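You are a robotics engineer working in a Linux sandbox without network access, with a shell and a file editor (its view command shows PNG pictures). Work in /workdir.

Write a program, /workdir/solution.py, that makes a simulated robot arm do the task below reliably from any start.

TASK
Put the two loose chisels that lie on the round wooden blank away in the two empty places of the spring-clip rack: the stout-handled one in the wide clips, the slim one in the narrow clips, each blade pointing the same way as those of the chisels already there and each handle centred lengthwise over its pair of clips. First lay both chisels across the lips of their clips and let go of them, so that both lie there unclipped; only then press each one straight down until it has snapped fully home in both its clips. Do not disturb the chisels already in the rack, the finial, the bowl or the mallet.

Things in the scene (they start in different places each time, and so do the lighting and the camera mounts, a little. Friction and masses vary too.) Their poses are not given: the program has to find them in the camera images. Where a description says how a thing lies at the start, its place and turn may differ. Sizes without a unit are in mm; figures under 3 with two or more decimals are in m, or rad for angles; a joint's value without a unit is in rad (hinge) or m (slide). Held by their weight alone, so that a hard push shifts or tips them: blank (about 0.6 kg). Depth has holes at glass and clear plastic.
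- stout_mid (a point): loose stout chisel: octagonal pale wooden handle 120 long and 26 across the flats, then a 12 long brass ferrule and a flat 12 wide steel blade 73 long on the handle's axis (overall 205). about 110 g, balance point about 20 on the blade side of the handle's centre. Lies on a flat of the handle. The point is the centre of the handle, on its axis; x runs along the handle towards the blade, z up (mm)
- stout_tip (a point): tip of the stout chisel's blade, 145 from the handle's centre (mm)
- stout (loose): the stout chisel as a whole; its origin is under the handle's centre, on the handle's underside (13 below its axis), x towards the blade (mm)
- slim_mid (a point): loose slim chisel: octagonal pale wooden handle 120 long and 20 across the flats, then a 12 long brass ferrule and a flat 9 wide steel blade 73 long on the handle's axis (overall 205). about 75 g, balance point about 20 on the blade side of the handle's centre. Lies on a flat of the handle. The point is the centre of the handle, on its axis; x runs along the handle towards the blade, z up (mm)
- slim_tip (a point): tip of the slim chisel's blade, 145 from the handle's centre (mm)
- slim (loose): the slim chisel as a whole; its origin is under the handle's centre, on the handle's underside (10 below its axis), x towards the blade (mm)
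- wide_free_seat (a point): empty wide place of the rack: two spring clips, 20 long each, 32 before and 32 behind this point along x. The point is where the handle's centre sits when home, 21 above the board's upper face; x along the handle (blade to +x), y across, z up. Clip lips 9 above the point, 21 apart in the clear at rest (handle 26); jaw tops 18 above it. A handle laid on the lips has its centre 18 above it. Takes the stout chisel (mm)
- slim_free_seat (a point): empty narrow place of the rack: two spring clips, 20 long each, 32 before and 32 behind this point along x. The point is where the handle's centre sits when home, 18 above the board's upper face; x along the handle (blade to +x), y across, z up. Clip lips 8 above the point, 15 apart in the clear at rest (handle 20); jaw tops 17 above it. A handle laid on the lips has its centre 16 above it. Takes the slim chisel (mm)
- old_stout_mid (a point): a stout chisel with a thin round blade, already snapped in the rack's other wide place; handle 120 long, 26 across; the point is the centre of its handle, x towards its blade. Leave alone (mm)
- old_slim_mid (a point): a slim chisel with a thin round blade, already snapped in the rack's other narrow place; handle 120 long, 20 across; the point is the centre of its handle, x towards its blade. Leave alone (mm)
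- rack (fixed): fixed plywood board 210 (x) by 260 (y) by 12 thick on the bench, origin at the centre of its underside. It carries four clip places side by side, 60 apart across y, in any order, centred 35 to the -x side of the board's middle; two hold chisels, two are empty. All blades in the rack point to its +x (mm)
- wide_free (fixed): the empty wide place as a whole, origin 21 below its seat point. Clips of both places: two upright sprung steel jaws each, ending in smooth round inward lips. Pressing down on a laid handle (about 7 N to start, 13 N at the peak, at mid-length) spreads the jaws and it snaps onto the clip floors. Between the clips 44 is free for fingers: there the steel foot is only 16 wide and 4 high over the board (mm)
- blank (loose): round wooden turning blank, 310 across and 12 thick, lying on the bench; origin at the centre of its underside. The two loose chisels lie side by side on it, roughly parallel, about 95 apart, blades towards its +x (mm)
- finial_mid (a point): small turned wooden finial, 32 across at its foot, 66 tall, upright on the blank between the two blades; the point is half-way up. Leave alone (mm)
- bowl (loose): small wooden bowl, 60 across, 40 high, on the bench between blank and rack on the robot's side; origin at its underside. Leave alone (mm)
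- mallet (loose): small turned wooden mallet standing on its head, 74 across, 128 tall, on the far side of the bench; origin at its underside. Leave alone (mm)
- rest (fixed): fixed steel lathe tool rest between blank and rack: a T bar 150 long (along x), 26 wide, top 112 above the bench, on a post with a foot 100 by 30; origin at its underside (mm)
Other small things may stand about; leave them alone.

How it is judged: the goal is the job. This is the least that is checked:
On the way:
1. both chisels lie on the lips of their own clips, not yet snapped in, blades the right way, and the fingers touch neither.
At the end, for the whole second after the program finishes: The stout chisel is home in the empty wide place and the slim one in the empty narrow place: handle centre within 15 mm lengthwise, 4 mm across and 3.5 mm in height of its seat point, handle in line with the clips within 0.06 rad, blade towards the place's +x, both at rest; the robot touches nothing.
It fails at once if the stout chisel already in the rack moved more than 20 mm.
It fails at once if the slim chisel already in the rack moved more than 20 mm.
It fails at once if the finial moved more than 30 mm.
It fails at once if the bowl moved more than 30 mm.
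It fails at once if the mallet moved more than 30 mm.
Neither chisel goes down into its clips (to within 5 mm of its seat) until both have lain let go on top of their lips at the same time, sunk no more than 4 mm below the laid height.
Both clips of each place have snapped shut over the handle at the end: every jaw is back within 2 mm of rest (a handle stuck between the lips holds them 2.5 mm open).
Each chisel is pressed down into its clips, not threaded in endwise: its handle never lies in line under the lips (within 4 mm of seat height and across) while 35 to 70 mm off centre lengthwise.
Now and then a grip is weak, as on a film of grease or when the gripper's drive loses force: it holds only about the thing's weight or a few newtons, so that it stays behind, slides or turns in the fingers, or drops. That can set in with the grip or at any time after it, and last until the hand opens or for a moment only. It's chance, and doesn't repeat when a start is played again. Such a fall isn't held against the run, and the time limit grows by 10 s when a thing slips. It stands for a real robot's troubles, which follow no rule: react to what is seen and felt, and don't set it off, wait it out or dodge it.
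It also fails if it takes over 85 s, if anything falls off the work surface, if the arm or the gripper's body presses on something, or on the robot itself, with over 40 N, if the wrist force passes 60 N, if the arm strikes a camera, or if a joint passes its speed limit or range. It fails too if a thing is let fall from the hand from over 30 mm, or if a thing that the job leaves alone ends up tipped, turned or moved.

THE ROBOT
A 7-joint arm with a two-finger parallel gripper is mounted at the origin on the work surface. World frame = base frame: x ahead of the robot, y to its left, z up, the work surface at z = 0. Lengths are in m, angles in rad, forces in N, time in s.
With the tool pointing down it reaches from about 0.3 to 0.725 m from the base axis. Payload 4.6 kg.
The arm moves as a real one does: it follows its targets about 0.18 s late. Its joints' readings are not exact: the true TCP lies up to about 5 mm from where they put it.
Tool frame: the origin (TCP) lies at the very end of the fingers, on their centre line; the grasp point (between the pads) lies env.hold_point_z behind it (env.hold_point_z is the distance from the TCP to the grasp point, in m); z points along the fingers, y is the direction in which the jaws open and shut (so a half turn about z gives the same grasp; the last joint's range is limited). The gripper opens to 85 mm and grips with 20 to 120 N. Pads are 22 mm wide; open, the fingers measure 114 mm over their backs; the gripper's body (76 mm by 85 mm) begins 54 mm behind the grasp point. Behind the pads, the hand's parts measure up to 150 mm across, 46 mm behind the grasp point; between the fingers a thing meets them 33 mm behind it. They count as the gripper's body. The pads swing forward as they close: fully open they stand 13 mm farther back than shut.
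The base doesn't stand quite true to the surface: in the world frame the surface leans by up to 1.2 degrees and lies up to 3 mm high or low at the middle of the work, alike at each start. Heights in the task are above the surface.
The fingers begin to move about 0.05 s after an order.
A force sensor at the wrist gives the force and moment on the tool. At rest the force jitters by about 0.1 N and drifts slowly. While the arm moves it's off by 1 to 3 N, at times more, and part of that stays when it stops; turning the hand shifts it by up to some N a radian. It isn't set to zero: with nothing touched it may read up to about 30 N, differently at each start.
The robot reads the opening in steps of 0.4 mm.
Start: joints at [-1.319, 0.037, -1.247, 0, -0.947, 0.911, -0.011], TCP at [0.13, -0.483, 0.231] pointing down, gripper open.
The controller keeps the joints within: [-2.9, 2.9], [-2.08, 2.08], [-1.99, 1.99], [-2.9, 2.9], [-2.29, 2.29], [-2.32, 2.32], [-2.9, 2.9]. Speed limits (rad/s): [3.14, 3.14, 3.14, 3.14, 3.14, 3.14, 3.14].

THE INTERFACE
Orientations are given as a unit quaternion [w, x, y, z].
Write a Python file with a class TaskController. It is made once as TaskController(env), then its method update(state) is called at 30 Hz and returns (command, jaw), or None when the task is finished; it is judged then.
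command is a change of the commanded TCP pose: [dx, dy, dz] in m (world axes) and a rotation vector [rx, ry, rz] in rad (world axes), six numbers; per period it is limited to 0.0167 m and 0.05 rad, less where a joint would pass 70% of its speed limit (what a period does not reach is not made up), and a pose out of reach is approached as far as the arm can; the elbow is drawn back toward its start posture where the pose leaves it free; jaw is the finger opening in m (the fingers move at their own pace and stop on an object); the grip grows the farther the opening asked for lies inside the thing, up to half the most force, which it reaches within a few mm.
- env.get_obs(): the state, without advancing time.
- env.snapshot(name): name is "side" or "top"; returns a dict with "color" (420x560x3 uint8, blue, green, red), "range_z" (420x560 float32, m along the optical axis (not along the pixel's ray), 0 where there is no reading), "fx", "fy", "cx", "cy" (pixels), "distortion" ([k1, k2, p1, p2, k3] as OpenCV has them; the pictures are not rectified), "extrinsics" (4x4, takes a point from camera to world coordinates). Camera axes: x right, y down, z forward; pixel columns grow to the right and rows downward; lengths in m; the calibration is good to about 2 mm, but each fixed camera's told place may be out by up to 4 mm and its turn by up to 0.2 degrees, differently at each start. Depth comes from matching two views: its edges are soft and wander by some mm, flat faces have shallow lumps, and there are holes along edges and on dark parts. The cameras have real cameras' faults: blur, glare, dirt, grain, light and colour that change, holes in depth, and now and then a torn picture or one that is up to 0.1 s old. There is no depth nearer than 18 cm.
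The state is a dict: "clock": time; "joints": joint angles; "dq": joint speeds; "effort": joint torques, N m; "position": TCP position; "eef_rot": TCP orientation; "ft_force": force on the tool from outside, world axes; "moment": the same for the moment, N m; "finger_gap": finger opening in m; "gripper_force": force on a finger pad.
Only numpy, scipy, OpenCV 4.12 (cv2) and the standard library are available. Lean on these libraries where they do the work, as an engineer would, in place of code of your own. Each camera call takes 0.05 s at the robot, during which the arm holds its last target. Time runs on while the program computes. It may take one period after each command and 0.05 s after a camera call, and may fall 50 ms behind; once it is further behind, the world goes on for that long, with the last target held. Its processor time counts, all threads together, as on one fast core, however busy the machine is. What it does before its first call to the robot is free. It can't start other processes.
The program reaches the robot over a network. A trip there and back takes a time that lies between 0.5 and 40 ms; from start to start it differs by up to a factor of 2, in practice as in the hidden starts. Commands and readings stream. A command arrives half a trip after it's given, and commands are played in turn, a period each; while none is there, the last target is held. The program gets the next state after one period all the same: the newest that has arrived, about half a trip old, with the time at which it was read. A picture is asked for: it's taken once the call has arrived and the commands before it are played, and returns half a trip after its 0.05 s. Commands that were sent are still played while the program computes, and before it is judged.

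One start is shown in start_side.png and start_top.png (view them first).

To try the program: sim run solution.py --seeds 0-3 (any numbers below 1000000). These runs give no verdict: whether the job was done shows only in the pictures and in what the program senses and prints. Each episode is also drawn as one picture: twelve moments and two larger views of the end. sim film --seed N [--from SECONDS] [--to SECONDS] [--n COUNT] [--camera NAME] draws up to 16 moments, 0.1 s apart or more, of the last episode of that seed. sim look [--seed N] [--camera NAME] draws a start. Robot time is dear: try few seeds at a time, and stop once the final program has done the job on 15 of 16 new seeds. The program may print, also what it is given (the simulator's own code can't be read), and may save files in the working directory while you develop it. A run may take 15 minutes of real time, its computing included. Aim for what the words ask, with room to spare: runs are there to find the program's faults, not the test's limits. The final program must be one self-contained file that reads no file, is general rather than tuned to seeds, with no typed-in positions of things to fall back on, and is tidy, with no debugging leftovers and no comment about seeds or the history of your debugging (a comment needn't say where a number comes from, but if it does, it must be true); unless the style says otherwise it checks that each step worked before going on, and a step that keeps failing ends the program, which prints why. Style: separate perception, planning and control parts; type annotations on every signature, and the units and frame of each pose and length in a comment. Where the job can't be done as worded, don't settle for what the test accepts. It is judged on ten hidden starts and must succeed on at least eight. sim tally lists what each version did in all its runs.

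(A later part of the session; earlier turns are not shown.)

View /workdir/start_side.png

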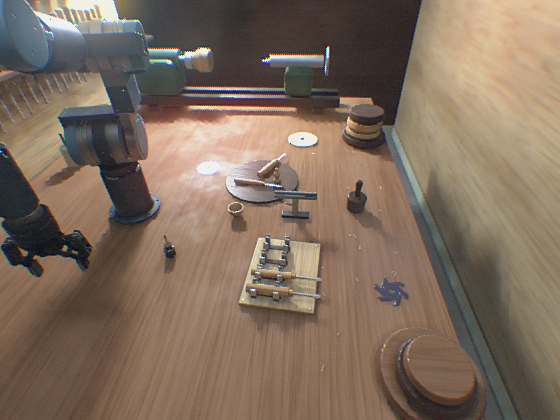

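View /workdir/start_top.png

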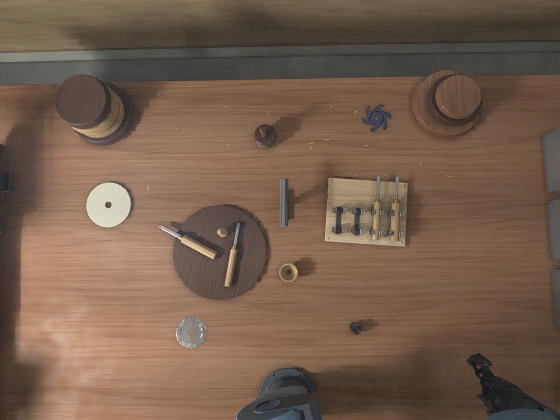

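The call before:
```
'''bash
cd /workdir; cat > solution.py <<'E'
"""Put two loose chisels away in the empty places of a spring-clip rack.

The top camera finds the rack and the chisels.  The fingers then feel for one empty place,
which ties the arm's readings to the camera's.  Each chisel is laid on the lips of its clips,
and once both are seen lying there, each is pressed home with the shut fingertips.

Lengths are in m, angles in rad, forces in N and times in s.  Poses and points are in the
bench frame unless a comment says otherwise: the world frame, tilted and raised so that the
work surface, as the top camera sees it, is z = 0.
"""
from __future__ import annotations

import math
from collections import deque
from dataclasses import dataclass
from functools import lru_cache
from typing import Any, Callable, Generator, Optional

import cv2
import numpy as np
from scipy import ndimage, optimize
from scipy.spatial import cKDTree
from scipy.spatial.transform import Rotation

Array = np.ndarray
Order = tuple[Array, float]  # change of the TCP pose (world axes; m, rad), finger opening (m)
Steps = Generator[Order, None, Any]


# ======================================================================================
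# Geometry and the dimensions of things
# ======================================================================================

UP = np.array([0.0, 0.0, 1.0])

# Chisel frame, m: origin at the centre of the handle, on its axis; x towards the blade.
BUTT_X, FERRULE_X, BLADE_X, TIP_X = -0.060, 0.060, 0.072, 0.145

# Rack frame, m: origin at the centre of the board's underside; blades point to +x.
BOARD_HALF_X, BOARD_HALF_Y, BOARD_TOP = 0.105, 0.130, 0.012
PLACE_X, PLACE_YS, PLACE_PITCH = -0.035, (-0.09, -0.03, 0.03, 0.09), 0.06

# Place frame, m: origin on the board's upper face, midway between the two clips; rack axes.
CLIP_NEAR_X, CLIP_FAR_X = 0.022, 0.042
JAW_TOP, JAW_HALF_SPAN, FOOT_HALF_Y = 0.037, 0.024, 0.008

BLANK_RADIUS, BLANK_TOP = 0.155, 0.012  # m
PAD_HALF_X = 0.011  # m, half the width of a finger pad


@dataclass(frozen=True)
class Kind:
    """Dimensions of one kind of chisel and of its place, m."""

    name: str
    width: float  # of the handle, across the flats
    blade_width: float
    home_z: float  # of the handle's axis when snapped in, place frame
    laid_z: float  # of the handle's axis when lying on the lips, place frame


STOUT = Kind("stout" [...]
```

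View /workdir/a.png

```text
24
data/g0.pkl 0.42 wide 0.80 y=0.09 yaw=-0.20 r=0.71 | z=25 p=0.00 x=0.006 False 0.048 True room=14 | z=22 p=-0.00 x=0.0 False 0.042 True room=11
data/g1.pkl 0.33 wide 1.86 y=0.03 yaw=0.18 r=0.59 | z=23 p=-0.00 x=-0.006 False 0.048 True room=9 | z=21 p=-0.00 x=0.0 True 0.033 True room=2
data/g2.pkl 0.29 wide 1.68 y=0.09 yaw=0.03 r=0.50 | z=24 p=-0.00 x=0.03 False 0.048 False room=12 | z=22 p=-0.00 x=0.006 False 0.042 True room=44
data/g3.pkl 0.31 wide 2.12 y=-0.09 yaw=-0.09 r=0.48 | z=24 p=0.00 x=0.006 True 0.048 True room=40 | z=21 p=-0.00 x=0.0 False 0.042 True room=12
data/g4.pkl 0.32 wide 1.17 y=0.03 yaw=-0.16 r=0.62 | z=25 p=0.00 x=0.006 False 0.048 True room=55 | z=24 p=-0.00 x=0.006 False 0.042 True room=31
data/g5.pkl 0.30 wide 1.72 y=-0.09 yaw=-0.17 r=0.66 | z=24 p=0.00 x=0.006 False 0.039 True room=8 | z=22 p=-0.00 x=0.006 False 0.042 True room=20
data/g6.pkl 0.30 wide 1.65 y=0.09 yaw=-0.05 r=0.53 | z=24 p=0.00 x=0.006 False 0.048 True room=24 | z=21 p=0.00 x=0.006 True 0.042 True room=21
data/g7.pkl 0.30 wide 1.83 y=0.09 yaw=0.11 r=0.71 | z=25 p=-0.00 x=0.03 True 0.048 False room=17 | z=19 p=0.00 x=0.006 False 0.033 True room=9
data/g8.pkl 0.29 wide 1.33 y=-0.03 yaw=-0.11 r=0.60 | z=25 p=-0.00 x=0.006 False 0.048 True room=14 | z=22 p=-0.00 x=0.006 False 0.042 True room=13
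data/g9.pkl 0.31 wide 0.79 y=0.09 yaw=0.11 r=0.67 | z=23 p=-0.00 x=0.006 True 0.048 True room=10 | z=21 p=0.00 x=0.006 False 0.042 True room=33
data/g10.pkl 0.30 wide 1.30 y=-0.03 yaw=-0.14 r=0.57 | z=24 p=0.00 x=0.006 False 0.048 True room=21 | z=21 p=0.00 x=0.006 False 0.042 True room=35
data/g11.pkl 0.31 wide 2.16 y=0.03 yaw=-0.19 r=0.62 | z=24 p=-0.00 x=-0.006 True 0.039 True room=11 | z=22 p=0.00 x=0.006 False 0.042 True room=48
data/g87251.pkl 0.30 wide 1.39 y=-0.03 yaw=-0.10 r=0.65 | z=26 p=0.00 x=0.006 False 0.048 True room=30 | z=22 p=-0.00 x=0.006 False 0.042 True room=22
data/g110371.pkl 0.31 wide 1.53 y=-0.03 yaw=-0.05 r=0.53 | z=25 p=0.00 x=-0.006 False 0.048 True room=7 | z=21 p=0.00 x=-0.006 False 0.033 True room=7
data/g278726.pkl 0.29 wide 1.98 y=-0.09 yaw=0.00 r=0.65 | z=25 p=-0.00 x=-0.018 False 0.048 False room=14 | z=21 p=-0.00 x=0.006 False 0.033 True room=9
data/g317717.pkl 0.28 wide 0.89 y=-0.03 yaw=0.04 r=0.61 | z=24 p=-0.00 x=0.0 False 0.048 True room=12 | z=22 p=-0.00 x=0.006 False 0.042 True room=54
data/g323802.pkl 0.29 wide 1.75 y=0.03 yaw=-0.18 r=0.60 | z=26 p=-0.00 x=0.006 False 0.048 True room=11 | z=22 p=-0.00 x=0.006 False 0.042 True room=18
data/g345163.pkl 0.30 wide 1.53 y=0.09 yaw=-0.10 r=0.50 | z=24 p=0.00 x=0.018 False 0.048 False room=9 | z=20 p=0.00 x=-0.006 True 0.042 True room=12
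data/g420710.pkl 0.31 wide 1.98 y=0.03 yaw=-0.07 r=0.64 | z=26 p=-0.00 x=-0.006 False 0.048 True room=9 | z=20 p=-0.00 x=0.0 False 0.042 True room=1
data/g564086.pkl 0.31 wide 2.07 y=0.09 yaw=-0.13 r=0.43 | z=26 p=-0.00 x=0.006 False 0.048 True room=19 | z=23 p=0.00 x=0.006 False 0.042 True room=12
data/g588568.pkl 0.31 wide 1.59 y=-0.03 yaw=-0.17 r=0.65 | z=26 p=0.00 x=0.03 True 0.048 False room=10 | z=22 p=0.00 x=0.006 False 0.042 True room=19
data/g596064.pkl 0.30 wide 1.80 y=-0.03 yaw=-0.07 r=0.52 | z=25 p=0.00 x=0.006 False 0.048 True room=15 | z=22 p=0.00 x=0.006 False 0.042 True room=16
data/g604559.pkl 0.32 wide 1.41 y=-0.03 yaw=0.06 r=0.56 | z=24 p=-0.00 x=0.006 False 0.048 True room=4 | z=21 p=0.00 x=-0.006 False 0.033 True room=8
data/g778831.pkl 0.33 wide 1.55 y=0.03 yaw=-0.17 r=0.45 | z=24 p=-0.00 x=0.006 False 0.048 True room=36 | z=21 p=-0.00 x=0.006 True 0.042 False room=13
data/g792233.pkl 0.32 wide 0.91 y=0.03 yaw=0.08 r=0.66 | z=24 p=0.00 x=0.03 False 0.048 False room=13 | z=20 p=-0.00 x=0.006 False 0.033 True room=5
data/g797998.pkl 0.30 wide 1.60 y=-0.09 yaw=-0.06 r=0.71 | z=25 p=-0.00 x=0.006 False 0.048 True room=8 | z=21 p=-0.00 x=0.042 False 0.042 False room=12
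data/g835202.pkl 0.31 wide 1.82 y=0.03 yaw=0.18 r=0.57 | z=24 p=-0.00 x=0.042 False 0.048 False room=16 | z=21 p=0.00 x=0.006 False 0.033 True room=1
data/g892780.pkl 0.31 wide 1.49 y=0.09 yaw=-0.16 r=0.70 | z=25 p=-0.00 x=-0.03 True 0.048 False room=19 | z=20 p=0.00 x=0.006 False 0.033 True room=1
data/g901403.pkl 0.31 wide 1.60 y=0.09 yaw=0.15 r=0.62 | z=24 p=-0.00 x=-0.006 False 0.048 True room=14 | z=21 p=0.00 x=0.006 False 0.042 True room=13
data/g1039024.pkl 0.29 wide 2.21 y=0.03 yaw=-0.09 r=0.56 | z=24 p=0.00 x=0.006 False 0.048 True room=37 | z=22 p=0.00 x=0.006 False 0.042 True room=6
data/g1314470.pkl 0.29 wide 1.57 y=-0.09 yaw=-0.18 r=0.58 | z=23 p=-0.00 x=0.006 True 0.039 True room=8 | z=20 p=0.00 x=0.0 False 0.042 True room=11
data/g1512220.pkl 0.29 wide 1.60 y=-0.09 yaw=-0.01 r=0.68 | z=25 p=0.00 x=0.006 True 0.048 True room=32 | z=23 p=0.00 x=0.006 True 0.042 True room=42
data/g1555411.pkl 0.31 wide 1.62 y=0.03 yaw=0.01 r=0.54 | z=24 p=-0.00 x=-0.042 False 0.048 False room=17 | z=20 p=0.00 x=0.006 False 0.042 True room=9
data/g1832734.pkl 0.29 wide 1.89 y=0.09 yaw=-0.05 r=0.68 | z=24 p=-0.00 x=0.006 True 0.048 True room=23 | z=22 p=0.00 x=0.006 False 0.042 True room=29
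data/g1901315.pkl 0.30 wide 2.19 y=-0.03 yaw=-0.16 r=0.49 | z=25 p=-0.00 x=0.006 False 0.048 True room=20 | z=21 p=0.00 x=0.006 True 0.042 True room=16
data/g2139894.pkl 0.32 wide 0.75 y=0.03 yaw=0.06 r=0.52 | z=24 p=-0.00 x=0.006 True 0.048 True room=28 | z=19 p=-0.00 x=0.042 True 0.042 False room=11
0.02755570411682129
{Kind(name='stout', width=0.026, blade_width=0.012, home_z=0.021, laid_z=0.039), Kind(name='slim', width=0.02, blade_width=0.009, home_z=0.018, laid_z=0.034)}
0.10878634452819824
```

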